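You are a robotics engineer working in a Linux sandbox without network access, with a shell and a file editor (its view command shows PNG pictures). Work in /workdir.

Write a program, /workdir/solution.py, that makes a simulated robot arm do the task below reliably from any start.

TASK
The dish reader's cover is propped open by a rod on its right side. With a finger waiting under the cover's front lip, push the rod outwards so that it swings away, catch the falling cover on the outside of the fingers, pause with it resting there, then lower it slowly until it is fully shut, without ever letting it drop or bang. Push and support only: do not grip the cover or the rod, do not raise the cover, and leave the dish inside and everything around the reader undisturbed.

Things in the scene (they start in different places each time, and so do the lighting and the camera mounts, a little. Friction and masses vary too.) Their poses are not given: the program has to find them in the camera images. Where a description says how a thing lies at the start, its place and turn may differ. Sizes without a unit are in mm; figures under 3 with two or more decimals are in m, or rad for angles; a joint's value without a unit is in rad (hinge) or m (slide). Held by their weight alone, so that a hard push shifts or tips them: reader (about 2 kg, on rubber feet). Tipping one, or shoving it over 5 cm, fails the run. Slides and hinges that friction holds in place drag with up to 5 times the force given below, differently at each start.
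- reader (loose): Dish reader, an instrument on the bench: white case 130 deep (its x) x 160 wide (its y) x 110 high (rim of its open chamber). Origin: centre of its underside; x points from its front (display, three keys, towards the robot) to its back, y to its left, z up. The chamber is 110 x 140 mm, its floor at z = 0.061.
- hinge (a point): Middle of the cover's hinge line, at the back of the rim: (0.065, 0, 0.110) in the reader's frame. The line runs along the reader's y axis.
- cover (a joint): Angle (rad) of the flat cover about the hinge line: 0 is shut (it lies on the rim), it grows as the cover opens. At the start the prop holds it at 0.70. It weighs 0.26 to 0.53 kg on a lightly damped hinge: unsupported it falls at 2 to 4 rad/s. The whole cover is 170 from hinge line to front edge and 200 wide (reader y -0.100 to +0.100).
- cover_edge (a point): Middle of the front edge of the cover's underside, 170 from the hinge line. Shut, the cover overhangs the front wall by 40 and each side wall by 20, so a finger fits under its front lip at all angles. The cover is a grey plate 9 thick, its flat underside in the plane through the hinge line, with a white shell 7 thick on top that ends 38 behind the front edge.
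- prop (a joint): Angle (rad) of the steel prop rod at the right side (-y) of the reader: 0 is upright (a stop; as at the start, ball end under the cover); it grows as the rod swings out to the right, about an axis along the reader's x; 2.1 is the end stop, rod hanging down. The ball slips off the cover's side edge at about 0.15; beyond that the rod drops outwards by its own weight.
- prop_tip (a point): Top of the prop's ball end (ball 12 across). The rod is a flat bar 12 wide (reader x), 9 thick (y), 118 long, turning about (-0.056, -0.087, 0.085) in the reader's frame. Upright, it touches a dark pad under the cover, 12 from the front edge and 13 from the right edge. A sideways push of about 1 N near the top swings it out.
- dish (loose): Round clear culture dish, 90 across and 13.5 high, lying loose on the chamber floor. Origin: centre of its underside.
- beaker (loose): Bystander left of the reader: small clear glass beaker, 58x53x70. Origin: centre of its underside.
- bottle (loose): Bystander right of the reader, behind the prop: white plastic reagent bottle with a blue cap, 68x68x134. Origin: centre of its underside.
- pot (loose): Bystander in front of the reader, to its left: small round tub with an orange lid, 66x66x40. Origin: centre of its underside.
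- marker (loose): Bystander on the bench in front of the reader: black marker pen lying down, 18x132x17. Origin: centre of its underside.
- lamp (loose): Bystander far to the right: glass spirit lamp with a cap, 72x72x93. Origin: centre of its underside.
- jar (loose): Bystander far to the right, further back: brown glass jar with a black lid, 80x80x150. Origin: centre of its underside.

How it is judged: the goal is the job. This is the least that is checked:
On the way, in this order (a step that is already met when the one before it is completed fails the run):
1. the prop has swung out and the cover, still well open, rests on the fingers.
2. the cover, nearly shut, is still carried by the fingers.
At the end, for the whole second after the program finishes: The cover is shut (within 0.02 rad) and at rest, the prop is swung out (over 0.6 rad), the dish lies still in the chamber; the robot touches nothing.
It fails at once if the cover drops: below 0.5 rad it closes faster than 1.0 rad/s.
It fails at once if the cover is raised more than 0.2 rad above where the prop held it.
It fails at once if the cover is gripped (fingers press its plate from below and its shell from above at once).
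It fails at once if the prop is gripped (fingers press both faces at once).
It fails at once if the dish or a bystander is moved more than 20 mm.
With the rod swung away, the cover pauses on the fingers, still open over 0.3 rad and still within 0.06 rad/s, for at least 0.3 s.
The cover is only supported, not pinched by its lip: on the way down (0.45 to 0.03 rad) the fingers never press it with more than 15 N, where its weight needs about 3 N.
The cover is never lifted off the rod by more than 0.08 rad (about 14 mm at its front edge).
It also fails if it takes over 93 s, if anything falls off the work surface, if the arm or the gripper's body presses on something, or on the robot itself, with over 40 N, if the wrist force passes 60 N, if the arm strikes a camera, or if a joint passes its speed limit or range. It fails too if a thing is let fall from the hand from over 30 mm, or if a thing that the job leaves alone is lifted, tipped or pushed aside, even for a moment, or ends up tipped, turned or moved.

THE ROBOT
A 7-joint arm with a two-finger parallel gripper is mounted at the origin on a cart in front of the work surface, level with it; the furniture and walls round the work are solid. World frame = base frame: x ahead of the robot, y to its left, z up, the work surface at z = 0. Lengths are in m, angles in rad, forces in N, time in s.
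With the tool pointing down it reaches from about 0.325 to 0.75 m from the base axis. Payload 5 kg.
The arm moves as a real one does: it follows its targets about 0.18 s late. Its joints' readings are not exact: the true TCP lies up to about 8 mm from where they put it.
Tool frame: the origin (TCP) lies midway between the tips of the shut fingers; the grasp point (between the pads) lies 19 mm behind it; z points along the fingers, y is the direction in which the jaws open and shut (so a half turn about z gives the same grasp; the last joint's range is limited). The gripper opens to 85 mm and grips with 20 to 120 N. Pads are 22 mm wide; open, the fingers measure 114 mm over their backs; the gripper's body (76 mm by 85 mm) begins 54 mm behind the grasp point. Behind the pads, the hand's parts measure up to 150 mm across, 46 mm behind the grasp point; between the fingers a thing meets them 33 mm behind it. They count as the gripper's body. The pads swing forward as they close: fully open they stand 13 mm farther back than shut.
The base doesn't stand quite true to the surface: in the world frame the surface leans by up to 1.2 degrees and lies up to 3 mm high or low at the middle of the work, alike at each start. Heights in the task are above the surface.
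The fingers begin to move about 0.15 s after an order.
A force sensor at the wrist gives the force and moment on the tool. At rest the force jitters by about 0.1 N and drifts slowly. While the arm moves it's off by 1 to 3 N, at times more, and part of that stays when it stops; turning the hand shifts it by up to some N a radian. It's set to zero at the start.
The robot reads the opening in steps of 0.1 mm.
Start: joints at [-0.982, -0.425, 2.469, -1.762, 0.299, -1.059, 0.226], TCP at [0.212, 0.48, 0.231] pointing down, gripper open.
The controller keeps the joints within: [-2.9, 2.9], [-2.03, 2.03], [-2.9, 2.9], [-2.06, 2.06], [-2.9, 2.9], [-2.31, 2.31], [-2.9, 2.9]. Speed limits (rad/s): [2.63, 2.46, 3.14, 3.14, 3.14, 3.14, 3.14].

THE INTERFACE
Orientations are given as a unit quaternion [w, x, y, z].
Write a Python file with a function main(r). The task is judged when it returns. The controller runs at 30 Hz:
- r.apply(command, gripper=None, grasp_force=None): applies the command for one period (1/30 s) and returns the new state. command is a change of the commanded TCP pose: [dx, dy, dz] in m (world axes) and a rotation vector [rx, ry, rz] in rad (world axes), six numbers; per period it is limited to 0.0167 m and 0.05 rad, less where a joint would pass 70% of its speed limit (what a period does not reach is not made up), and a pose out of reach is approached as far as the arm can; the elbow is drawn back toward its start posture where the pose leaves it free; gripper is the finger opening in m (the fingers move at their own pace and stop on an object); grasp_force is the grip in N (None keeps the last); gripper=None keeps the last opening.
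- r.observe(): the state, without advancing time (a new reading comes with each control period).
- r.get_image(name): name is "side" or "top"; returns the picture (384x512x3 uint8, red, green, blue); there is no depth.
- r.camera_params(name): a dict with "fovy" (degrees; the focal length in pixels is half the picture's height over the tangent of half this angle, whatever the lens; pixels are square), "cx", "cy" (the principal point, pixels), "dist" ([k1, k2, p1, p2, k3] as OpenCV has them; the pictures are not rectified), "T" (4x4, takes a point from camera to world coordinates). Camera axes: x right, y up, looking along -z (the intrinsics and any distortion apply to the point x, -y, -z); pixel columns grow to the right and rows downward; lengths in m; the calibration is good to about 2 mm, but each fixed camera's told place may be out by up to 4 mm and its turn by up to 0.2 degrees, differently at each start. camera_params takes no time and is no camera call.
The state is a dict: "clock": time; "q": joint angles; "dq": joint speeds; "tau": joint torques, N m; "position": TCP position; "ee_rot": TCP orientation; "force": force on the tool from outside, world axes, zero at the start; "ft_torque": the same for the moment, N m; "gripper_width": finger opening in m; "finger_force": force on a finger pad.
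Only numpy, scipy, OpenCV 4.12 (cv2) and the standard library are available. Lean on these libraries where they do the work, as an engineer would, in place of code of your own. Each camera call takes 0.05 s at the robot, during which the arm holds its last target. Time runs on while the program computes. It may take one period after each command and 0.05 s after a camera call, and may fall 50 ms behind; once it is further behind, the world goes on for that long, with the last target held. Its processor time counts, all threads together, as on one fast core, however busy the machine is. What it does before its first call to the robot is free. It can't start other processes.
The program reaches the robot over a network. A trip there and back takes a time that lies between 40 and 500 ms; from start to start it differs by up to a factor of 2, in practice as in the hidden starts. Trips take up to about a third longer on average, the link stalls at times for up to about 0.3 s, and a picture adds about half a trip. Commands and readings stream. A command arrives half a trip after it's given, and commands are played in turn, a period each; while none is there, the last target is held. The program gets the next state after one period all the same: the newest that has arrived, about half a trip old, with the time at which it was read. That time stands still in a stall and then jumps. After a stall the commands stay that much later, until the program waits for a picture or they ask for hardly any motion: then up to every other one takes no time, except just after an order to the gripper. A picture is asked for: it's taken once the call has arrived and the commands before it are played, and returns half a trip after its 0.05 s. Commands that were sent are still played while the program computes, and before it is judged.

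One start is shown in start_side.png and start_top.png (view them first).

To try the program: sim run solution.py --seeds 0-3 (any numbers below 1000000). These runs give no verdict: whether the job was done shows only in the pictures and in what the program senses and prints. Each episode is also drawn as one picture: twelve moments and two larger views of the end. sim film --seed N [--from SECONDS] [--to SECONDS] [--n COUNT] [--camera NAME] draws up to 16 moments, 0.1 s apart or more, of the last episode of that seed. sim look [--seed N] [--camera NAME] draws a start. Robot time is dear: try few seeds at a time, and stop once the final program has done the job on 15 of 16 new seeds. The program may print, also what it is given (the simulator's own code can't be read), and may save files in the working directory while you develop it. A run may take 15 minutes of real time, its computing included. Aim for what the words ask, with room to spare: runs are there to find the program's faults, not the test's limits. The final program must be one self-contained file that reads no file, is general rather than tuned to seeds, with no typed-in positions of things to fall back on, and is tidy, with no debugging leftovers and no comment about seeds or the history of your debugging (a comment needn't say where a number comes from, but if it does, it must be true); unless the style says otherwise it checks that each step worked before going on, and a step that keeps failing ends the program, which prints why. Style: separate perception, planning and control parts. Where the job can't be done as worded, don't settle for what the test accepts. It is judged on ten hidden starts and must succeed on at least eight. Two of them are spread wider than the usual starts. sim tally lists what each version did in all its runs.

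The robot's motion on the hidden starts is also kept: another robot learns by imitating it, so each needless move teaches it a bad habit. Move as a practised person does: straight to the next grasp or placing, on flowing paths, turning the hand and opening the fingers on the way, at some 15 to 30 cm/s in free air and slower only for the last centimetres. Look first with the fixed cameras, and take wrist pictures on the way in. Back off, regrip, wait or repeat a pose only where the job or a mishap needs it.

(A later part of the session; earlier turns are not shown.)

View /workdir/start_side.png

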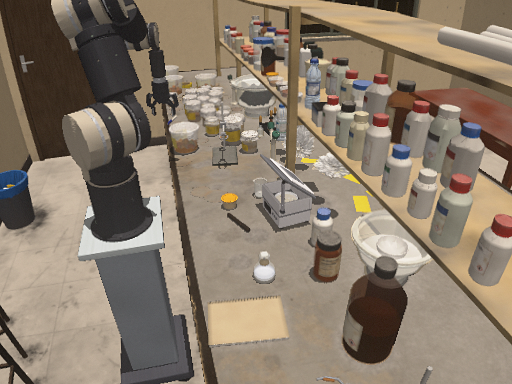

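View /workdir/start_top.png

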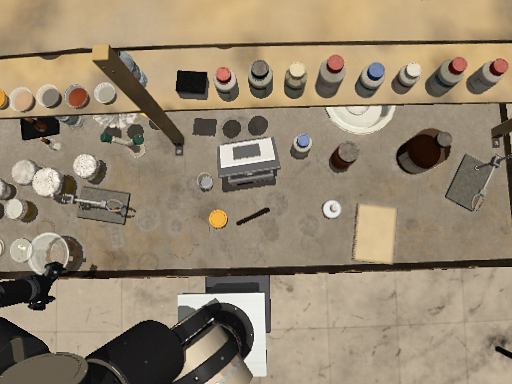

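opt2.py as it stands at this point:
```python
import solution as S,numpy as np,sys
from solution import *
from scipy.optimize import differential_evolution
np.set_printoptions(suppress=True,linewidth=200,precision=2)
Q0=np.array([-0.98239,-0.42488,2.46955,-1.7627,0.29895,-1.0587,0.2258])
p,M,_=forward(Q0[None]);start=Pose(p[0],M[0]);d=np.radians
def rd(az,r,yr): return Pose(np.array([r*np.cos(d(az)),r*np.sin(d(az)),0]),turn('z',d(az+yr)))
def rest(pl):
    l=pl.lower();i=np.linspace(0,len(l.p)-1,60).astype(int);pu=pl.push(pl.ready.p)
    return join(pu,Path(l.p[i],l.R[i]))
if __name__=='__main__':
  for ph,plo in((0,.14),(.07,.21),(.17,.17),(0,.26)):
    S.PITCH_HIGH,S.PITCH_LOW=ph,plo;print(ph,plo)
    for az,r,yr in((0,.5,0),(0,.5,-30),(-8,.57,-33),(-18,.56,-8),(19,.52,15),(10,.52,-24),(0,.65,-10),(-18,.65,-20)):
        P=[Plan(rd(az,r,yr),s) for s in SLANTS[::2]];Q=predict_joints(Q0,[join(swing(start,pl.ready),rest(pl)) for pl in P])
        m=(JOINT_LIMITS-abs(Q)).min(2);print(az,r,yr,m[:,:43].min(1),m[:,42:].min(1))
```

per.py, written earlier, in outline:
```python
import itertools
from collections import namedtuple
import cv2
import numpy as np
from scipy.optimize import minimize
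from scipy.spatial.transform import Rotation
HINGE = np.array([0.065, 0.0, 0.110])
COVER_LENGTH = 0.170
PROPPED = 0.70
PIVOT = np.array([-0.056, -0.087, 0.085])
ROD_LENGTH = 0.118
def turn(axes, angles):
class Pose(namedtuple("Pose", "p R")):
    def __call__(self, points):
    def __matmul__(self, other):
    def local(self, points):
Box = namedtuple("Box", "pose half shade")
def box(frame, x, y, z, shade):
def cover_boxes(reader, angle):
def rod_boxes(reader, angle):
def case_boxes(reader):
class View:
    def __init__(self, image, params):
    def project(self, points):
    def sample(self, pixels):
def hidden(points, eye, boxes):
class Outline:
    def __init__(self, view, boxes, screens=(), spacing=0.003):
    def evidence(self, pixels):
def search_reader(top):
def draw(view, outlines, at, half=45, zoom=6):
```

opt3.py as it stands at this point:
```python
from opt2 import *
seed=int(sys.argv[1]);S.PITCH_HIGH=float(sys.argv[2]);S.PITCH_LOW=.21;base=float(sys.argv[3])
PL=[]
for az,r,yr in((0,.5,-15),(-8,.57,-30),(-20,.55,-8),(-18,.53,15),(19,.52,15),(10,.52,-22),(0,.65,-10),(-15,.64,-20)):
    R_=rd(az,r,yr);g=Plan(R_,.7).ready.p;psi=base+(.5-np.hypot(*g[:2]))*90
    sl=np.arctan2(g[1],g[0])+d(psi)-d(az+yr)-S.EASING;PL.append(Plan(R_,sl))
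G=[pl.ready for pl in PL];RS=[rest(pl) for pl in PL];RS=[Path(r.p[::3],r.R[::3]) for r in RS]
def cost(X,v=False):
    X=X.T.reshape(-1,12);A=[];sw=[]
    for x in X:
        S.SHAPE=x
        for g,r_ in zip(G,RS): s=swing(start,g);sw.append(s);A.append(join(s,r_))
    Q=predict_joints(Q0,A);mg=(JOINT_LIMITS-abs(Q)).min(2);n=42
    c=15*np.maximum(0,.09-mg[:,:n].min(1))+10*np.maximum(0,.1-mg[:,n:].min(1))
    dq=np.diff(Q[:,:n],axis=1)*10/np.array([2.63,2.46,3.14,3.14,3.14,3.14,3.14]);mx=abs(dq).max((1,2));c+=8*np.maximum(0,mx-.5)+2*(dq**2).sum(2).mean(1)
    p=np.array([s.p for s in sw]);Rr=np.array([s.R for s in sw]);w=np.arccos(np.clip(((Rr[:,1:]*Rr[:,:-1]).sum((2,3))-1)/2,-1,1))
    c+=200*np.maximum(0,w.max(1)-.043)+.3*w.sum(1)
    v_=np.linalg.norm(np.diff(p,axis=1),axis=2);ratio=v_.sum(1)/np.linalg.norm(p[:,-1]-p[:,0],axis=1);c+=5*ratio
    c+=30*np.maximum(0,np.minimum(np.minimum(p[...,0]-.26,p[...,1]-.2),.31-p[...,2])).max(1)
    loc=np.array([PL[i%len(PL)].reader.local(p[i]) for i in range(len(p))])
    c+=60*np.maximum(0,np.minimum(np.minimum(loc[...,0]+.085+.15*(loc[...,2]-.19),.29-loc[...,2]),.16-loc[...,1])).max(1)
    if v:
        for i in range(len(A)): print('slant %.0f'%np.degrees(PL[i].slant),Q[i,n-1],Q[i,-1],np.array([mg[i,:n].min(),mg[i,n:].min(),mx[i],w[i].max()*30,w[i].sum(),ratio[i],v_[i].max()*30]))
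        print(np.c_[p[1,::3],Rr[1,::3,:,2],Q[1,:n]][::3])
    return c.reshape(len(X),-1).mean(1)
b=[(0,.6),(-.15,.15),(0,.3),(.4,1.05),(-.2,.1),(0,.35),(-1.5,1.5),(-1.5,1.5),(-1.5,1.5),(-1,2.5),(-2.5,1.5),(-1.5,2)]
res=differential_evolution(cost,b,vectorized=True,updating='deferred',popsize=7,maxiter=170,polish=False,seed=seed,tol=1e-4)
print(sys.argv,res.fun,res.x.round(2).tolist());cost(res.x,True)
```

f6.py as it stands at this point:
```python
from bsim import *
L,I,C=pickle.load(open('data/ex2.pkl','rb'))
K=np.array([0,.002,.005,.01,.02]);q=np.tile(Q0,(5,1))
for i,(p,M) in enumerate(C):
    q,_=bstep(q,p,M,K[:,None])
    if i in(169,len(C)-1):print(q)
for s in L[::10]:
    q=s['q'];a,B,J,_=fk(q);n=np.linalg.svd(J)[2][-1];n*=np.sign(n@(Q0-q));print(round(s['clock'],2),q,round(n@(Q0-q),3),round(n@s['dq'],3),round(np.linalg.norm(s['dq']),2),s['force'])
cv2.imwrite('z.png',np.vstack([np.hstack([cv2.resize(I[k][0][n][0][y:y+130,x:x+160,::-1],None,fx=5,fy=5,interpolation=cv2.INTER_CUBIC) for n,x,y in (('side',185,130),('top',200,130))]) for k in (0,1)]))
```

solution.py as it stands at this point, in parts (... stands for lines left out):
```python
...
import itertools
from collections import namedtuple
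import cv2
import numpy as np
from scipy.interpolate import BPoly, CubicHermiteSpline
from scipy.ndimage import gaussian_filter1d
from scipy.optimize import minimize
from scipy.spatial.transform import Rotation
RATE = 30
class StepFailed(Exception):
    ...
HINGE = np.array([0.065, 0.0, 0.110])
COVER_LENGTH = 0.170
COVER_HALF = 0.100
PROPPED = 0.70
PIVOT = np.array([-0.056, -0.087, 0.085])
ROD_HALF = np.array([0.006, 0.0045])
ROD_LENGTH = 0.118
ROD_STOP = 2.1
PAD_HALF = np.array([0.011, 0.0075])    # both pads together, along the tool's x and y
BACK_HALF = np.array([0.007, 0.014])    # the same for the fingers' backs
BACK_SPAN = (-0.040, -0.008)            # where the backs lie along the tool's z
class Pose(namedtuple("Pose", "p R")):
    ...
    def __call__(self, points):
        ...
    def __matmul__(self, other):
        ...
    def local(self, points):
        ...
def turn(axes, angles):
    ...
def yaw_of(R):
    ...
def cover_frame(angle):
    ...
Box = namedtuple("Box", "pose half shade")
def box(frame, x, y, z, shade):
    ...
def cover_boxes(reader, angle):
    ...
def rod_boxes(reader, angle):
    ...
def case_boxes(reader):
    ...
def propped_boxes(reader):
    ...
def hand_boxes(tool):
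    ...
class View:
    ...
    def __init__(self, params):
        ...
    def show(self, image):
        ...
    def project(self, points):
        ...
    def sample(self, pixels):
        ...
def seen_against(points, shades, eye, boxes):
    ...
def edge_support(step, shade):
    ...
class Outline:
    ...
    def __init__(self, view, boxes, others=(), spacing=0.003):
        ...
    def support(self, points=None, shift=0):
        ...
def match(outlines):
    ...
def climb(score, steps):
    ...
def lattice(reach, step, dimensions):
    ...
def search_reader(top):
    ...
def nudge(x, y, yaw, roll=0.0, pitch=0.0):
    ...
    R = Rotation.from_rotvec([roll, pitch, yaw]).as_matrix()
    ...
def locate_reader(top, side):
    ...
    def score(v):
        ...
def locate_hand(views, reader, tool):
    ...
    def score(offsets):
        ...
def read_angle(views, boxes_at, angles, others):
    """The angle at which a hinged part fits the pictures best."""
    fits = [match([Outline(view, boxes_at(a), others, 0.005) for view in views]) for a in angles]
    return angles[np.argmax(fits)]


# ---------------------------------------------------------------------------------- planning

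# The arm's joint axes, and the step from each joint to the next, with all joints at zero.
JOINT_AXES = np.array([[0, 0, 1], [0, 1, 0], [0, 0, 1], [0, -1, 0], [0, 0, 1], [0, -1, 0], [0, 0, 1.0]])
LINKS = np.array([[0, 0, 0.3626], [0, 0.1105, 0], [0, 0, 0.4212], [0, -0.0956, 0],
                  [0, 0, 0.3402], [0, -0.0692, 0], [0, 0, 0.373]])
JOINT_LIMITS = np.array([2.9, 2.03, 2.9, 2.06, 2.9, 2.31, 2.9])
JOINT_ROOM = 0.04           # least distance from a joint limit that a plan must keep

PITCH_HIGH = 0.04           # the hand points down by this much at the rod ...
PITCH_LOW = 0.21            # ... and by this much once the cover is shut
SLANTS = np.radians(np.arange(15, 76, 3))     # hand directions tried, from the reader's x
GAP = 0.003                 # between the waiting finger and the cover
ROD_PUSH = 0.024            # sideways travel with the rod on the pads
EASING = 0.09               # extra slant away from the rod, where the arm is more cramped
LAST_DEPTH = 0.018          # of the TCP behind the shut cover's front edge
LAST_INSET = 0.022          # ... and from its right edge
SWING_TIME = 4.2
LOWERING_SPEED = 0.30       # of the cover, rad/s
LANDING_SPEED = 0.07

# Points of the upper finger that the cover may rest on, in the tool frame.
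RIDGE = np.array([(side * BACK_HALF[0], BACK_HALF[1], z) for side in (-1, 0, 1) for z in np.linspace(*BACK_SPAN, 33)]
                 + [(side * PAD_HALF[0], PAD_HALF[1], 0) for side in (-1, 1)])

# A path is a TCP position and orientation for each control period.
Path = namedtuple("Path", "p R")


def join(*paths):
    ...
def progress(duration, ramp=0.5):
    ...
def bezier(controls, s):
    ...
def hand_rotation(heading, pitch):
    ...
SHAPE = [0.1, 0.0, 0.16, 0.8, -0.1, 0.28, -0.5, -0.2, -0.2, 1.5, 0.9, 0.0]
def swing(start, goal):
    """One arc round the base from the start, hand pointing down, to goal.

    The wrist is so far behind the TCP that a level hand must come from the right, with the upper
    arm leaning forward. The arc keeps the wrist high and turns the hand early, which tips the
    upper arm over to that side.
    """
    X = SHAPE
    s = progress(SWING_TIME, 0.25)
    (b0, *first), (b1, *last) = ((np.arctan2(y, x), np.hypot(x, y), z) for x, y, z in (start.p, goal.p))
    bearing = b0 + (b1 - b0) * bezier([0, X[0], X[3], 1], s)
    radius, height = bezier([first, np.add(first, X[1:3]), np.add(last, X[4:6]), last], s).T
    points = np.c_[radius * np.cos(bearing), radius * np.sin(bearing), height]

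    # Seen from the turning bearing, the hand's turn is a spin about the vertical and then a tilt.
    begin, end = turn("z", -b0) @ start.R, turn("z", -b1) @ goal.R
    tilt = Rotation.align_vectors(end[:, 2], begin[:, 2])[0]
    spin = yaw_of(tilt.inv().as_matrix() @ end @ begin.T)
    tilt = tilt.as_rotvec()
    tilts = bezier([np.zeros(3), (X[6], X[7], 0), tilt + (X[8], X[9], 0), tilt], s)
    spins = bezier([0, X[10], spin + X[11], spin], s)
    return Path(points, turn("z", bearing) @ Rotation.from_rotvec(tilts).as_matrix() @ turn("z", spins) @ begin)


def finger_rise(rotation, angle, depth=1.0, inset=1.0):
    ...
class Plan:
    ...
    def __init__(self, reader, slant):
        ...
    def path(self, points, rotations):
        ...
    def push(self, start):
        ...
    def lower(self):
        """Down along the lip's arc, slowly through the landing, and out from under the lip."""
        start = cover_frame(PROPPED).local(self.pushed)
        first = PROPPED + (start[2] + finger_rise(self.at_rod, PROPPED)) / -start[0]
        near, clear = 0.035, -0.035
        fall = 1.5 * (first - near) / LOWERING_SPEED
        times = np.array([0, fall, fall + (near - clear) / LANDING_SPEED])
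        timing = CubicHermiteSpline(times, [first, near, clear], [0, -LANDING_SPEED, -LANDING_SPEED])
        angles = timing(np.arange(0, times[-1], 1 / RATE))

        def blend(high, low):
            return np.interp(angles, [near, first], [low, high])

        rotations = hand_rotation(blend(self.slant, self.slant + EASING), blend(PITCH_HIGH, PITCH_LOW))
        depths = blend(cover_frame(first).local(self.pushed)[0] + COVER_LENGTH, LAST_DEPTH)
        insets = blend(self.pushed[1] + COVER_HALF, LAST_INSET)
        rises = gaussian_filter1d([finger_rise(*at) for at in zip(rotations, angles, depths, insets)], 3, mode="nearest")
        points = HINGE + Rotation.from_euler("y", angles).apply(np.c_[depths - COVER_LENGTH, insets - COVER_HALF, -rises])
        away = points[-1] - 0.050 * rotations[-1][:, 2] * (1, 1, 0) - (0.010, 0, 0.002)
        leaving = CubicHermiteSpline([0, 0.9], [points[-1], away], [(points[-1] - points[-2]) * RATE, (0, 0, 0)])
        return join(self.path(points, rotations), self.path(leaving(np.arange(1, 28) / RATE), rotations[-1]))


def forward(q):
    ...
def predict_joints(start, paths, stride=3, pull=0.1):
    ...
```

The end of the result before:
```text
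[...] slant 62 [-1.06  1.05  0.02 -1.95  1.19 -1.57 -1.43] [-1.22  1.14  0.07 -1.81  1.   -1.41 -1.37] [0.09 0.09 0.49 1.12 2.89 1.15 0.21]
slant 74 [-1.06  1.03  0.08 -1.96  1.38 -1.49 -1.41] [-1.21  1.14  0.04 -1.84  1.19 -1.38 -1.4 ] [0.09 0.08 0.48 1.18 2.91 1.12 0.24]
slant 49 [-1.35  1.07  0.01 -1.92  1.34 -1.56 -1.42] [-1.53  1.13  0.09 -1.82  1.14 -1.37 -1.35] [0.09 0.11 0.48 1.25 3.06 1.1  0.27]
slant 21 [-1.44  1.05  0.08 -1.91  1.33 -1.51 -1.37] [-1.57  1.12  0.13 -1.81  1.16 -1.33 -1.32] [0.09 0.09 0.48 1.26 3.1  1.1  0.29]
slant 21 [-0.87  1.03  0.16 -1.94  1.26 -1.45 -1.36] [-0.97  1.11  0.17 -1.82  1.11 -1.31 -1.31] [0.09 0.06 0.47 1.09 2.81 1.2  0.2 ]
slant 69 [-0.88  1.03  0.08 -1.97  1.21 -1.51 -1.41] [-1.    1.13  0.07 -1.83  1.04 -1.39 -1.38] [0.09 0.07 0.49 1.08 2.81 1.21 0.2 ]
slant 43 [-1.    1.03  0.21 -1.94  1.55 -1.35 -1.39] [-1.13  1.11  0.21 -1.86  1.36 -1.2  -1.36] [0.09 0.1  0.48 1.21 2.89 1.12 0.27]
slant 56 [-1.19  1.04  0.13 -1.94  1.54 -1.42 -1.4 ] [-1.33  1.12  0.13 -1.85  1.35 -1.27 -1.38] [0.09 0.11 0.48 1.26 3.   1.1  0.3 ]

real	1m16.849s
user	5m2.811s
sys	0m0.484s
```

```bash
cd /workdir; cat >> opt2.py <<'E'
I3=Pose(np.zeros(3),np.eye(3));cn=np.array(list(itertools.product((-1,1),repeat=3)))
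HP=np.vstack([b.pose(cn*b.half) for b in hand_boxes(I3)]+[[(.038*np.cos(a),.038*np.sin(a),z) for a in np.arange(0,6.2,.8) for z in(-.125,-.18)]])
RB=propped_boxes(I3);RB=[RB[i] for i in(0,3,5)]
def clear(pl,path,st=3):
    P=pl.reader.local(path.p[::st,None]+np.einsum('nij,kj->nki',path.R[::st],HP))
    return np.min([np.linalg.norm(np.maximum(abs(b.pose.local(P))-b.half,0),axis=-1).min(1) for b in RB],0)
E
python3 - <<'E'
s=open('opt3.py').read()
s=s.replace("    if v:","    cl=np.array([(clear(PL[i%len(PL)],s)-np.minimum(.017+.5*np.linalg.norm(s.p[::3]-s.p[-1],axis=1),.06)).min() for i,s in enumerate(sw)]);c+=100*np.maximum(0,-cl)\n    if v:\n        print(cl*1e3)")
s=s.replace("(-1.5,1.5),(-1.5,1.5),(-1.5,1.5),(-1,2.5),(-2.5,1.5),(-1.5,2)","(-2,1),(-1.5,1.5),(-1.5,1.5),(-1,2.5),(-2.5,1.5),(-1.5,2.5)")
open('opt3.py','w').write(s)
E
export OMP_NUM_THREADS=1; python3 opt3.py 1 0.04 42 >o1.txt & python3 opt3.py 2 0.04 44 >o2.txt &  time wait; cat o1.txt o2.txt
```

```text
['opt3.py', '1', '0.04', '42'] 8.088184361527098 [0.13, -0.14, 0.25, 0.88, -0.2, 0.16, -1.46, -0.1, 0.62, 0.83, -0.42, 1.87]
[ 2.6   2.41  3.3  -1.24  2.29  2.34  3.22  3.02]
slant 58 [-1.    1.1  -0.1  -1.98  1.27 -1.64 -1.53] [-1.13  1.19 -0.11 -1.82  1.14 -1.51 -1.5 ] [0.08 0.06 0.5  1.17 2.94 1.24 0.25]
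slant 70 [-1.    1.07 -0.05 -1.99  1.46 -1.58 -1.49] [-1.12  1.19 -0.12 -1.86  1.32 -1.49 -1.51] [0.07 0.05 0.49 1.17 2.98 1.19 0.24]
slant 45 [-1.3   1.1  -0.1  -1.96  1.43 -1.63 -1.5 ] [-1.43  1.19 -0.1  -1.83  1.29 -1.49 -1.48] [0.08 0.07 0.5  1.24 3.13 1.14 0.27]
slant 17 [-1.36  1.09 -0.06 -1.94  1.43 -1.6  -1.46] [-1.46  1.17 -0.06 -1.83  1.31 -1.45 -1.44] [0.09 0.05 0.49 1.25 3.16 1.13 0.28]
slant 17 [-0.8   1.06  0.03 -1.96  1.37 -1.53 -1.45] [-0.87  1.15 -0.01 -1.84  1.25 -1.41 -1.43] [0.09 0.03 0.48 1.13 2.87 1.3  0.22]
slant 65 [-0.8   1.07 -0.05 -1.99  1.3  -1.59 -1.51] [-0.92  1.19 -0.1  -1.84  1.17 -1.49 -1.5 ] [0.07 0.05 0.5  1.13 2.86 1.33 0.23]
slant 39 [-0.92  1.06  0.08 -1.98  1.66 -1.45 -1.47] [-1.    1.15  0.02 -1.89  1.53 -1.35 -1.46] [0.08 0.07 0.5  1.19 2.98 1.17 0.24]
slant 52 [-1.11  1.06  0.02 -1.98  1.65 -1.51 -1.47] [-1.21  1.17 -0.05 -1.88  1.51 -1.41 -1.48] [0.08 0.07 0.5  1.22 3.09 1.13 0.25]
[[ 0.21  0.48  0.23 -0.   -0.   -1.   -0.98 -0.42  2.47 -1.76  0.3  -1.06  0.23]
 [ 0.21  0.48  0.24  0.04 -0.01 -1.   -0.92 -0.41  2.43 -1.78  0.26 -1.07  0.28]
 [ 0.22  0.45  0.27  0.18 -0.07 -0.98 -0.69 -0.36  2.26 -1.85  0.1  -1.13  0.48]
 [ 0.23  0.41  0.31  0.32 -0.14 -0.94 -0.37 -0.29  1.97 -1.94 -0.06 -1.24  0.65]
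 [ 0.26  0.35  0.35  0.35 -0.15 -0.92 -0.12 -0.3   1.54 -1.97 -0.08 -1.28  0.55]
 [ 0.28  0.29  0.37  0.28 -0.08 -0.96 -0.04 -0.34  1.15 -1.97  0.03 -1.26  0.27]
 [ 0.3   0.23  0.38  0.18  0.09 -0.98 -0.04 -0.33  0.76 -1.94  0.19 -1.25 -0.07]
 [ 0.32  0.18  0.37  0.13  0.35 -0.93 -0.1  -0.25  0.36 -1.91  0.41 -1.25 -0.47]
 [ 0.34  0.12  0.36  0.17  0.6  -0.78 -0.25 -0.06  0.03 -1.9   0.7  -1.33 -0.92]
 [ 0.36  0.07  0.33  0.29  0.77 -0.56 -0.52  0.23 -0.14 -1.94  0.95 -1.47 -1.32]
 [ 0.38  0.03  0.3   0.46  0.83 -0.33 -0.76  0.54 -0.15 -1.97  1.11 -1.57 -1.56]
 [ 0.41 -0.01  0.26  0.62  0.77 -0.15 -0.92  0.82 -0.1  -1.98  1.24 -1.6  -1.61]
 [ 0.44 -0.04  0.23  0.73  0.68 -0.07 -0.99  0.99 -0.07 -1.98  1.37 -1.6  -1.55]
 [ 0.46 -0.05  0.21  0.79  0.62 -0.04 -1.    1.06 -0.05 -1.99  1.45 -1.58 -1.5 ]]
['opt3.py', '2', '0.04', '44'] 7.626972274693175 [0.14, -0.14, 0.24, 0.89, -0.2, 0.15, -1.36, -0.08, 0.54, 0.84, -0.56, 2.04]
[ 2.49  2.45  3.35 -0.21  2.58  2.34  3.25  2.85]
slant 60 [-1.01  1.08 -0.06 -1.96  1.24 -1.62 -1.49] [-1.17  1.16 -0.03 -1.81  1.07 -1.46 -1.44] [0.09 0.08 0.5  1.13 2.92 1.23 0.24]
slant 72 [-1.02  1.05 -0.01 -1.97  1.43 -1.55 -1.45] [-1.15  1.17 -0.05 -1.85  1.26 -1.45 -1.46] [0.09 0.07 0.49 1.18 2.95 1.17 0.24]
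slant 47 [-1.31  1.09 -0.06 -1.94  1.39 -1.6  -1.46] [-1.48  1.16 -0.01 -1.82  1.22 -1.43 -1.42] [0.09 0.1  0.5  1.21 3.1  1.13 0.27]
slant 19 [-1.38  1.07 -0.02 -1.91  1.39 -1.58 -1.42] [-1.51  1.15  0.02 -1.81  1.24 -1.4  -1.39] [0.1  0.08 0.5  1.22 3.13 1.12 0.28]
slant 19 [-0.82  1.05  0.07 -1.94  1.33 -1.51 -1.41] [-0.91  1.13  0.07 -1.83  1.19 -1.37 -1.37] [0.1  0.05 0.48 1.11 2.85 1.28 0.22]
slant 67 [-0.82  1.06 -0.01 -1.97  1.27 -1.57 -1.47] [-0.95  1.16 -0.03 -1.83  1.12 -1.45 -1.45] [0.08 0.07 0.5  1.1  2.85 1.31 0.23]
slant 41 [-0.94  1.05  0.13 -1.95  1.61 -1.41 -1.43] [-1.06  1.13  0.1  -1.87  1.45 -1.28 -1.41] [0.09 0.09 0.49 1.22 2.94 1.16 0.23]
slant 54 [-1.14  1.05  0.06 -1.95  1.6  -1.47 -1.43] [-1.27  1.14  0.03 -1.86  1.44 -1.35 -1.43] [0.09 0.09 0.5  1.24 3.05 1.12 0.25]
[[ 0.21  0.48  0.23 -0.   -0.   -1.   -0.98 -0.42  2.47 -1.76  0.3  -1.06  0.23]
 [ 0.21  0.48  0.24  0.03 -0.01 -1.   -0.92 -0.41  2.43 -1.78  0.26 -1.07  0.28]
 [ 0.22  0.45  0.27  0.17 -0.07 -0.98 -0.7  -0.36  2.27 -1.85  0.12 -1.13  0.48]
 [ 0.23  0.41  0.31  0.3  -0.13 -0.94 -0.39 -0.29  1.97 -1.93 -0.04 -1.23  0.66]
 [ 0.26  0.35  0.34  0.32 -0.14 -0.94 -0.14 -0.3   1.54 -1.97 -0.05 -1.27  0.55]
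 [ 0.28  0.29  0.36  0.24 -0.07 -0.97 -0.07 -0.33  1.16 -1.96  0.05 -1.26  0.27]
 [ 0.31  0.23  0.37  0.15  0.1  -0.98 -0.08 -0.31  0.77 -1.94  0.21 -1.25 -0.09]
 [ 0.32  0.17  0.36  0.1   0.35 -0.93 -0.15 -0.22  0.4  -1.91  0.43 -1.26 -0.51]
 [ 0.34  0.12  0.35  0.14  0.6  -0.79 -0.31 -0.04  0.09 -1.91  0.69 -1.33 -0.97]
 [ 0.36  0.07  0.33  0.27  0.78 -0.57 -0.56  0.23 -0.07 -1.94  0.93 -1.45 -1.36]
 [ 0.38  0.03  0.29  0.43  0.83 -0.34 -0.79  0.53 -0.08 -1.97  1.08 -1.54 -1.59]
 [ 0.41 -0.01  0.26  0.59  0.79 -0.16 -0.94  0.8  -0.05 -1.97  1.22 -1.57 -1.62]
 [ 0.45 -0.04  0.23  0.71  0.7  -0.07 -1.    0.97 -0.02 -1.96  1.34 -1.57 -1.53]
 [ 0.47 -0.05  0.21  0.76  0.64 -0.04 -1.02  1.04 -0.01 -1.97  1.42 -1.56 -1.46]]

real	2m23.539s
user	4m46.594s
sys	0m0.199s
```

```bash
cd /workdir; python3 - <<'E'
s=open('solution.py').read()
a=s.index('SHAPE = [');b=s.index('def swing')
s=s[:a]+s[b:]
s=s.replace("    X = SHAPE\n","")
s=s.replace("[0, X[0], X[3], 1]","[0, 0.14, 0.90, 1]").replace("X[1:3]","(-0.14, 0.24)").replace("X[4:6]","(-0.20, 0.16)")
s=s.replace("(X[6], X[7], 0)","(-1.4, -0.1, 0)").replace("(X[8], X[9], 0)","(0.6, 0.85, 0)").replace("X[10], spin + X[11]","-0.5, spin + 1.95")
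s=s.replace("fall = 1.5 * (first - near)","fall = 1.4 * (PROPPED - near)")
s+='''

def choose_plan(reader, start, joints):
    """The squarest way at the cover that keeps the joints off their limits, or else the roomiest."""
    plans = [Plan(reader, slant) for slant in SLANTS]
    paths = [join(swing(start, plan.ready), plan.push(plan.ready.p), plan.lower()) for plan in plans]
    room = (JOINT_LIMITS - abs(predict_joints(joints, paths))).min((1, 2))
    if room.max() < -0.1:
        raise StepFailed("the arm cannot bring a level hand to the cover where the reader stands")
    return plans[np.minimum(room, JOINT_ROOM).argmax()]


# ----------------------------------------------------------------------------------- control

PAUSE = 0.8                 # least time that the cover rests on the fingers, s
FORCE_LIMIT = 12.0          # change of the wrist force that means a collision, N
TRIES = 3


def tool_pose(state):
    return Pose(np.array(state["position"]), Rotation.from_quat(state["ee_rot"], scalar_first=True).as_matrix())


class Robot:
    """Streams paths to the arm and pictures to the views. Poses are as the cameras see them."""

    def __init__(self, r):
        self.r = r
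        self.views = {name: View(r.camera_params(name)) for name in ("top", "side")}
        self.state = r.observe()
        self.target = tool_pose(self.state)
        self.offset = np.zeros(3)       # from the TCP by the joint readings to the TCP as seen

    @property
    def tool(self):
        pose = tool_pose(self.state)
        return Pose(pose.p + self.offset, pose.R)

    def correct(self, offset):
        """With the arm at rest: take in where the hand was seen, and go on from there."""
        self.offset = self.offset + offset
        self.target = self.tool

    def follow(self, path, doing):
        """Plays a path with the fingers shut; stops if the hand runs into something."""
        resting_force = np.array(self.state["force"])
        for p, R in zip(*path):
            rotation = Rotation.from_matrix(R @ self.target.R.T).as_rotvec()
            self.state = self.r.apply(np.r_[p - self.target.p, rotation], gripper=0.0, grasp_force=40)
            self.target = Pose(p, R)
            if np.linalg.norm(self.state["force"] - resting_force) > FORCE_LIMIT:
                raise StepFailed(f"the hand met an obstacle while {doing}")

    def hold(self, duration):
        for _ in range(round(duration * RATE)):
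            self.state = self.r.apply(np.zeros(6))

    def look(self, *names):
        for name in names:
            self.views[name].show(self.r.get_image(name))
        self.state = self.r.observe()
        return [self.views[name] for name in names]


def find_reader(robot):
    for _ in range(TRIES):
        reader = locate_reader(*robot.look("top", "side"))
        if reader is not None:
            return reader
    raise StepFailed("no reader with its cover propped open is to be seen")


def approach(robot, plan):
    """Swings to just before the lip, and there measures the hand against the reader."""
    robot.follow(swing(robot.target, plan.ready), "approaching the reader")
    robot.hold(0.2)
    for _ in range(TRIES):
        offset = locate_hand(robot.look("top", "side"), plan.reader, robot.tool)
        if offset is not None:
            break
    else:
        raise StepFailed("the hand is not to be seen in front of the cover")
    robot.correct(offset)
    turned_off = Rotation.from_matrix(robot.tool.R @ plan.ready.R.T).magnitude()
    if np.linalg.norm(robot.tool.p - plan.ready.p) > 0.03 or turned_off > 0.08:
        raise StepFailed("the arm did not reach its place in front of the cover")
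    if robot.state["gripper_width"] > 0.003:
        raise StepFailed("the fingers did not shut")


def rod_angle(views, reader, others):
    return read_angle(views, lambda a: rod_boxes(reader, a), np.linspace(0, ROD_STOP, 22), others)


def cover_angle(views, reader, others):
    return read_angle(views, lambda a: cover_boxes(reader, a), np.arange(-0.04, 0.8, 0.02), others)


def catch_cover(robot, plan):
    """Pushes the rod away and pauses with the cover on the fingers."""
    robot.follow(plan.push(robot.target.p), "pushing the rod")
    robot.hold(PAUSE)
    views, hand = robot.look("side"), hand_boxes(robot.tool)
    cover = cover_angle(views, plan.reader, hand)
    rod = rod_angle(views, plan.reader, hand + cover_boxes(plan.reader, cover))
    print(f"cover {cover:.2f} rod {rod:.2f}")
    if rod < 0.6:
        raise StepFailed("the rod did not swing away")
    if cover < 0.5:
        raise StepFailed("the cover is not resting on the fingers")


def shut_cover(robot, plan):
    robot.follow(plan.lower(), "lowering the cover")
    robot.hold(0.2)
    cover = cover_angle(robot.look("side"), plan.reader, hand_boxes(robot.tool))
    if abs(cover) > 0.03:
        raise StepFailed(f"the cover is still open by {cover:.2f} rad")


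def main(r):
    robot = Robot(r)
    try:
        reader = find_reader(robot)
        plan = choose_plan(reader, robot.target, np.array(robot.state["q"]))
        approach(robot, plan)
        catch_cover(robot, plan)
        shut_cover(robot, plan)
    except StepFailed as failure:
        print(f"Stopped: {failure}.")
    else:
        print("The rod is swung out and the cover is shut.")
'''
open('solution.py','w').write(s)
E
cat > t1.py <<'E'
from opt2 import *
import glob,pickle,time
for f in sorted(glob.glob('data/g_*')):
    D=pickle.load(open(f,'rb'));t=time.process_time();V=[View(D[n][1]) for n in('top','side')]
    for v,n in zip(V,('top','side')):v.show(D[n][0])
    c=V[1].centre.copy();R_=locate_reader(*V);t1=time.process_time();pl=choose_plan(R_,start,Q0);t2=time.process_time()
    sw,pu,lo=swing(start,pl.ready),pl.push(pl.ready.p),pl.lower()
    m=(JOINT_LIMITS-abs(predict_joints(Q0,[join(sw,pu,lo)])[0])).min(1)
    print(R_.p[:2]*1e3,'tilt',R_.R[:2,2]*57.3,V[1].centre-c,np.array([match([Outline(v,propped_boxes(R_))]) for v in V]),'slant %.0f t %.2f %.2f clear %.0f'%(np.degrees(pl.slant),t1-t,t2-t1,clear(pl,sw).min()*1e3),np.array([m[:42].min(),m[42:62].min(),m[62:].min()]))
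I=pickle.load(open('data/ex2.pkl','rb'))[1];A=[]
for D,s in I:
    V=[View(D[n][1]) for n in('top','side')]
    for v,n in zip(V,('top','side')):v.show(D[n][0])
    R_=locate_reader(*V);T=tool_pose(s);t=time.process_time();o=locate_hand(V,R_,T);print(o*1e3,time.process_time()-t);T=Pose(T.p+o,T.R)
    from per import draw
    for v,n in zip(V,('top','side')):v.image=D[n][0]
    print([match([Outline(v,hand_boxes(T))]) for v in V])
    A.append(np.hstack([draw(v,[Outline(v,hand_boxes(T))],T([0,0,-.05]),half=28,zoom=12) for v in V]))
cv2.imwrite('z.png',np.vstack(A))
for sl in(15,45,72):
    pl=Plan(I3,d(sl));print(sl);print(pl.push(pl.ready.p).p[::6].T*1e3);print(pl.lower().p[::10].T*1e3)
E
OMP_NUM_THREADS=1 python3 t1.py
```

View /workdir/z.png

```text
[612.09 -54.62] tilt [0.04 0.01] [-0.89 -0.06] [0.48 0.51] slant 18 t 0.33 0.12 clear 20 [0.09 0.07 0.15]
[631.39   4.08] tilt [0.24 0.02] [2.   1.82] [0.49 0.55] slant 36 t 0.33 0.11 clear 20 [0.09 0.07 0.15]
[623.21  17.8 ] tilt [0.11 0.04] [-1.19  1.1 ] [0.45 0.45] slant 15 t 0.31 0.11 clear 20 [0.09 0.05 0.14]
[545.4  -40.07] tilt [-0.   -0.04] [0.45 1.13] [0.46 0.42] slant 15 t 0.30 0.12 clear 20 [0.11 0.09 0.17]
[639.73 -13.38] tilt [0.03 0.07] [0.74 0.95] [0.47 0.45] slant 39 t 0.32 0.12 clear 20 [0.07 0.05 0.12]
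[574.99 -30.97] tilt [-0.02 -0.03] [-0.45 -0.06] [0.5  0.51] slant 27 t 0.31 0.11 clear 20 [0.09 0.06 0.14]
[488.9  170.32] tilt [0.15 0.12] [0.89 1.58] [0.45 0.43] slant 21 t 0.35 0.12 clear 20 [0.1  0.06 0.15]
[511.55  91.85] tilt [ 0.29 -0.02] [-0.93  1.16] [0.48 0.46] slant 69 t 0.32 0.12 clear 19 [0.08 0.06 0.14]
[ 590.52 -119.9 ] tilt [-0.08 -0.04] [ 0.53 -0.04] [0.46 0.45] slant 15 t 0.34 0.13 clear 20 [0.11 0.11 0.17]
[559.33   3.63] tilt [0.07 0.01] [-2.41  0.96] [0.41 0.45] slant 30 t 0.35 0.12 clear 20 [0.09 0.05 0.13]
[ 559.98 -189.28] tilt [-0.16  0.28] [-0.37 -0.23] [0.45 0.42] slant 39 t 0.34 0.12 clear 20 [0.08 0.06 0.13]
[ 636.5  -117.34] tilt [0.1  0.13] [ 1.66 -0.54] [0.47 0.44] slant 18 t 0.32 0.13 clear 20 [0.08 0.05 0.13]
[591.12 -35.45] tilt [-0.32  0.19] [-0.93  1.12] [0.56 0.49] slant 66 t 0.40 0.13 clear 19 [0.08 0.06 0.12]
[622.45   6.77] tilt [ 0.04 -0.06] [-0.72  0.66] [0.46 0.41] slant 18 t 0.37 0.13 clear 20 [0.09 0.07 0.15]
[552.05   7.78] tilt [0.13 0.15] [0.35 2.04] [0.52 0.49] slant 15 t 0.36 0.13 clear 20 [0.12 0.11 0.18]
[569.92 -89.68] tilt [-0.06  0.01] [0.31 1.54] [0.5  0.44] slant 75 t 0.40 0.13 clear 20 [0.05 0.04 0.1 ]
[503.89  39.96] tilt [-0.25 -0.06] [0.87 0.76] [0.48 0.49] slant 42 t 0.35 0.12 clear 20 [0.09 0.05 0.14]
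[630.34 -81.77] tilt [0.07 0.1 ] [0.56 2.01] [0.46 0.55] slant 18 t 0.34 0.12 clear 20 [0.09 0.07 0.15]
[543.43 -30.94] tilt [-0.16  0.12] [-0.48  0.25] [0.47 0.46] slant 42 t 0.35 0.11 clear 20 [0.09 0.07 0.15]
[603.3  -52.12] tilt [-0.06  0.09] [0.   1.39] [0.51 0.5 ] slant 36 t 0.39 0.14 clear 20 [0.09 0.07 0.15]
[ 570.01 -116.07] tilt [-0.48  0.09] [-1.03  2.39] [0.46 0.45] slant 39 t 0.38 0.14 clear 20 [0.08 0.06 0.14]
[551.9  -80.28] tilt [0.1  0.13] [0.56 1.13] [0.51 0.43] slant 39 t 0.38 0.13 clear 20 [0.09 0.06 0.14]
[ 633.28 -127.94] tilt [0.03 0.1 ] [-0.45  0.22] [0.5  0.49] slant 15 t 0.35 0.12 clear 20 [0.09 0.09 0.15]
[550.48 -22.16] tilt [-0.16 -0.04] [-0.8   0.28] [0.44 0.45] slant 36 t 0.38 0.13 clear 20 [0.09 0.07 0.15]
[ 542.94 -176.29] tilt [0.03 0.12] [ 0.99 -0.89] [0.38 0.38] slant 39 t 0.35 0.12 clear 20 [0.08 0.04 0.12]
[ 531.03 -179.04] tilt [-0.22  0.09] [1.67 2.37] [0.47 0.43] slant 42 t 0.38 0.13 clear 20 [0.08 0.07 0.15]
[ 3.86 -0.1   5.11] 0.11940875700000042
[np.float64(0.4076447861044145), np.float64(0.44192801077922556)]
[ 3.51 -1.11  3.9 ] 0.10951361800000114
[np.float64(0.4231429711064591), np.float64(0.43068723945026566)]
15
[[-86.83 -84.62 -76.2  -64.   -53.77 -47.48 -45.26 -44.69 -44.79 -44.85]
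 [-57.52 -57.5  -57.21 -56.55 -56.64 -58.78 -65.08 -75.73 -85.64 -89.96]
 [203.94 203.94 203.94 203.94 203.94 203.94 203.94 203.94 203.94 203.94]]
[[ -42.51  -44.4   -50.48  -57.94  -65.24  -72.2   -78.03  -82.32  -85.03  -86.43  -86.84  -87.03  -87.14  -96.5  -125.75 -143.06]
 [ -90.52  -90.16  -89.18  -87.75  -86.01  -84.13  -82.24  -80.52  -79.11  -78.17  -78.    -78.    -78.    -80.81  -89.63  -94.85]
 [ 206.84  205.03  198.37  189.18  178.8   166.69  153.84  141.48  131.02  123.88  120.16  116.63  112.97  110.15  109.65  109.88]]
45
[[-91.76 -89.56 -81.13 -68.93 -58.7  -52.41 -50.19 -49.62 -49.72 -49.78]
 [-45.72 -45.71 -45.41 -44.75 -44.85 -46.99 -53.81 -65.9  -76.9  -81.44]
 [203.88 203.88 203.88 203.88 203.88 203.88 203.88 203.88 203.88 203.88]]
[[ -49.64  -51.32  -55.72  -61.77  -68.36  -74.52  -79.59  -83.21  -85.41  -86.5   -86.84  -87.03  -87.14  -94.06 -115.68 -128.48]
 [ -82.    -81.89  -81.57  -81.12  -80.56  -79.96  -79.36  -78.81  -78.36  -78.05  -78.    -78.    -78.    -84.26 -103.91 -115.55]
 [ 204.05  202.14  196.79  188.53  177.92  165.73  152.95  140.79  130.58  123.65  120.06  116.6   112.85  110.    109.5   109.74]]
72
[[-94.44 -92.28 -84.71 -75.32 -68.39 -64.03 -61.87 -61.31 -61.41 -61.46]
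 [-36.25 -36.23 -35.94 -35.28 -35.38 -37.51 -45.85 -62.08 -76.25 -81.43]
 [211.36 211.36 211.36 211.36 211.36 211.36 211.36 211.36 211.36 211.36]]
[[ -61.31  -62.79  -66.61  -71.64  -76.78  -81.16  -84.27  -86.01  -86.65  -86.69  -86.84  -87.03  -87.14  -90.65 -101.56 -108.02]
 [ -82.    -81.89  -81.57  -81.12  -80.56  -79.96  -79.36  -78.81  -78.35  -78.05  -78.    -78.    -78.    -85.95 -110.9  -125.68]
 [ 211.55  209.2   202.73  192.95  180.77  167.22  153.49  140.81  130.43  123.53  120.01  116.59  112.81  109.94  109.45  109.69]]
```

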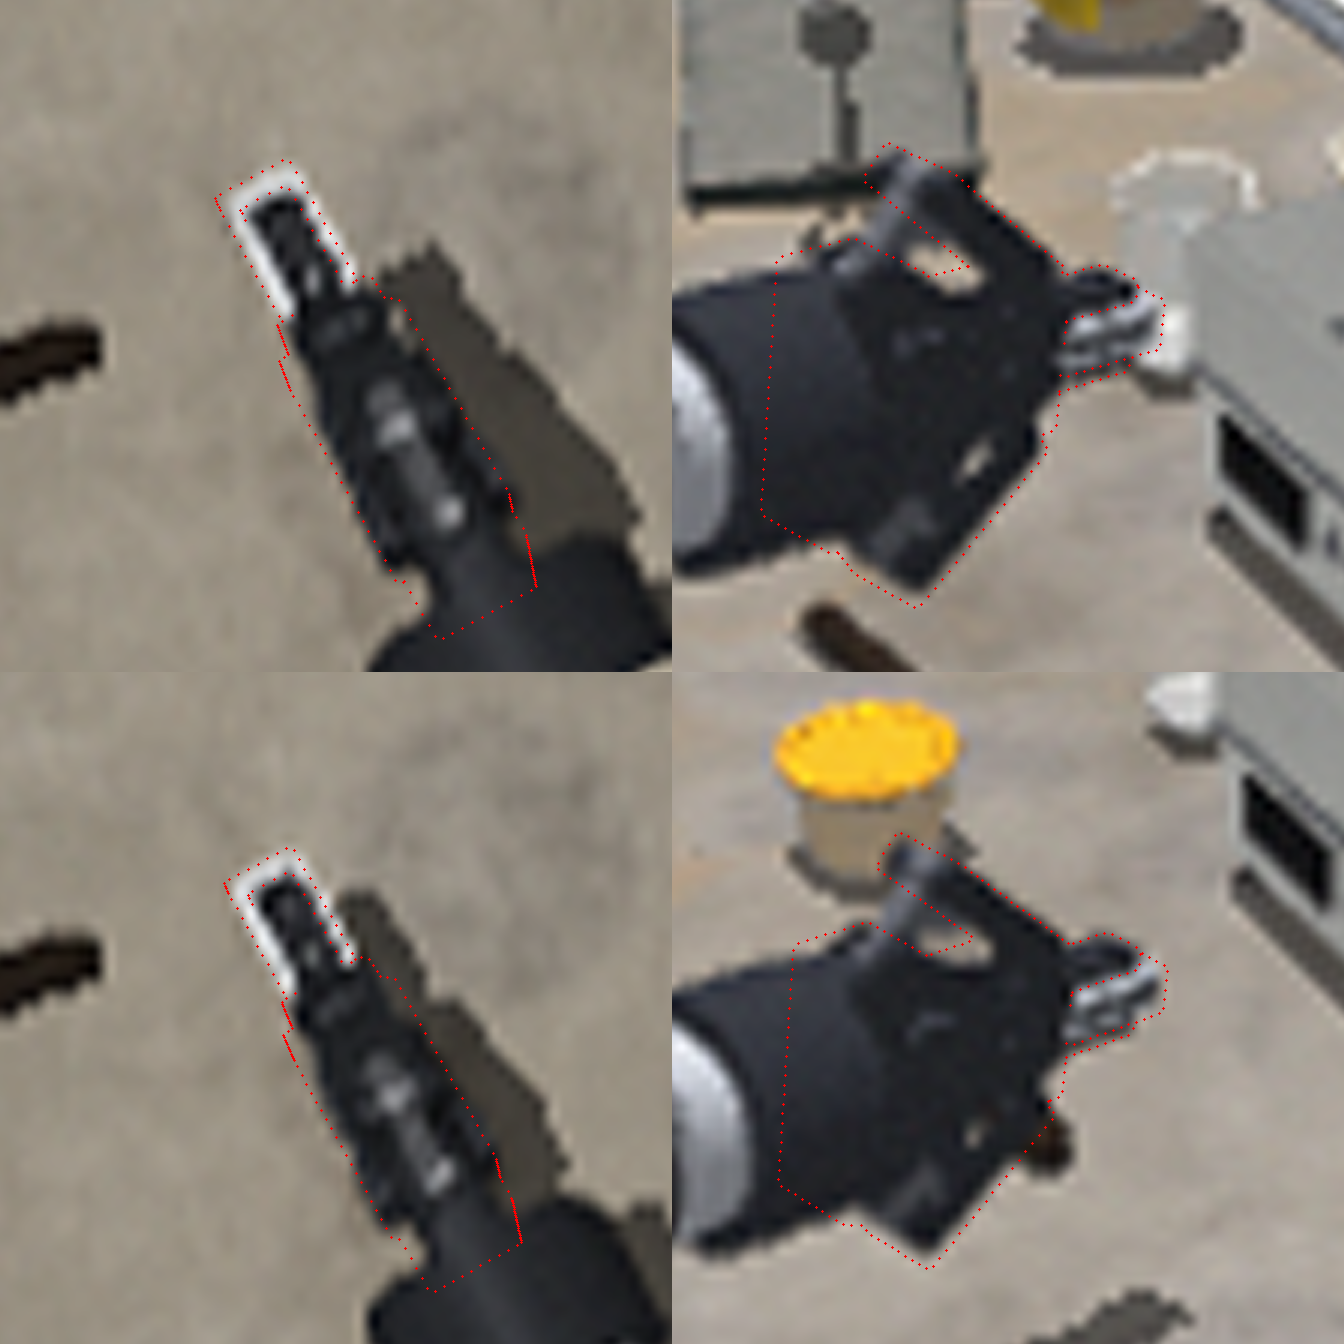

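```bash
cd /workdir; sed -i 's/(side \* BACK_HALF\[0\], BACK_HALF\[1\], z)/(side * BACK_HALF[0], -BACK_HALF[1], z)/; s/(side \* PAD_HALF\[0\], PAD_HALF\[1\], 0)/(side * PAD_HALF[0], -PAD_HALF[1], 0)/' solution.py; OMP_NUM_THREADS=1 python3 t1.py | tail -21
cat > harness.py <<'E'

_main = main
def main(r):
    import pickle, time
    log = dict(S=[], I=[], C={n: r.camera_params(n) for n in ('top', 'side')}, plan=None)
    class P:
        def apply(s, c, **k):
            st = r.apply(c, **k); log['S'].append((np.array(c), st)); return st
        def observe(s): return r.observe()
        def camera_params(s, n): return r.camera_params(n)
        def get_image(s, n):
            im = r.get_image(n); log['I'].append((n, im, r.observe(), len(log['S']))); return im
    g = globals(); cp, lh = choose_plan, locate_hand
    def cp2(*a):
        p = cp(*a); log['plan'] = (tuple(p.reader), p.slant); print('reader', p.reader.p.round(3), 'yaw %.0f slant %.0f' % (np.degrees(yaw_of(p.reader.R)), np.degrees(p.slant))); return p
    def lh2(*a):
        o = lh(*a); log['off'] = o; print('offset', None if o is None else (o * 1e3).round(1)); return o
    g['choose_plan'], g['locate_hand'] = cp2, lh2
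    try: _main(P())
    finally:
        Q = np.array([s['q'] for c, s in log['S']]); print('room', (JOINT_LIMITS - abs(Q)).min(0).round(2))
        f = 'data/r_%d.pkl' % (time.time() * 1000); pickle.dump(log, open(f, 'wb')); print(f)
E
cat solution.py harness.py > dev.py; sim run dev.py --seeds 0
```

```text
15
[[-86.83 -84.62 -76.2  -64.   -53.77 -47.48 -45.26 -44.69 -44.79 -44.85]
 [-57.52 -57.5  -57.21 -56.55 -56.64 -58.78 -65.08 -75.73 -85.64 -89.96]
 [188.46 188.46 188.46 188.46 188.46 188.46 188.46 188.46 188.46 188.46]]
[[ -44.88  -46.9   -52.15  -59.34  -67.09  -74.23  -79.94  -83.96  -86.36  -87.4   -87.32  -86.91  -86.4   -95.33 -124.68 -142.14]
 [ -90.52  -90.16  -89.18  -87.75  -86.02  -84.13  -82.25  -80.52  -79.11  -78.17  -78.    -78.    -78.    -80.81  -89.63  -94.85]
 [ 188.43  186.43  180.82  172.01  160.55  147.25  133.29  119.64  107.23   98.82   94.48   90.35   86.41   83.49   83.01   83.26]]
45
[[-91.76 -89.56 -81.13 -68.93 -58.7  -52.41 -50.19 -49.62 -49.72 -49.78]
 [-45.72 -45.71 -45.41 -44.75 -44.85 -46.99 -53.81 -65.9  -76.9  -81.44]
 [188.53 188.53 188.53 188.53 188.53 188.53 188.53 188.53 188.53 188.53]]
[[ -49.83  -51.71  -56.59  -63.19  -70.22  -76.56  -81.52  -84.97  -86.82  -87.51  -87.35  -86.91  -86.36  -92.84 -114.56 -127.51]
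 [ -82.    -81.89  -81.57  -81.12  -80.56  -79.96  -79.36  -78.81  -78.36  -78.06  -78.    -78.    -78.    -84.26 -103.91 -115.55]
 [ 188.46  186.37  180.53  171.45  159.78  146.41  132.45  118.36  106.11   97.59   93.12   89.03   84.94   82.02   81.54   81.79]]
72
[[-94.44 -92.28 -84.71 -75.32 -68.39 -64.03 -61.87 -61.31 -61.41 -61.46]
 [-36.25 -36.23 -35.94 -35.28 -35.38 -37.51 -45.85 -62.08 -76.25 -81.43]
 [194.61 194.61 194.61 194.61 194.61 194.61 194.61 194.61 194.61 194.61]]
[[ -61.54  -63.19  -67.4   -72.89  -78.4   -83.06  -86.25  -87.76  -88.    -87.67  -87.33  -86.91  -86.4   -89.48 -100.49 -107.09]
 [ -82.    -81.89  -81.57  -81.12  -80.56  -79.96  -79.36  -78.81  -78.36  -78.05  -78.    -78.    -78.    -85.95 -110.9  -125.68]
 [ 194.52  192.04  185.21  174.84  161.84  147.04  131.64  117.4   105.75   97.91   93.79   89.95   86.15   83.28   82.79   83.03]]
seed 0: ran (19.08 s, 0.77 s of it while the program computed)
  peaks (forces smoothed over 0.04 s; joint_speed as a share of its limit): {'wrist_N': 2.81, 'joint_speed': 0.46}
  printed:
    reader [0.623 0.018 0.   ] yaw 12 slant 15
    offset [ 3.5 -1.4  4.6]
    cover 0.68 rod 1.80
    The rod is swung out and the cover is shut.
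    room [1.7  0.83 0.43 0.05 1.13 0.95 1.33]
    data/r_1799222622151.pkl
seed 0 drawn, picture: /workdir/pics/film_30_0.png
1 run
```

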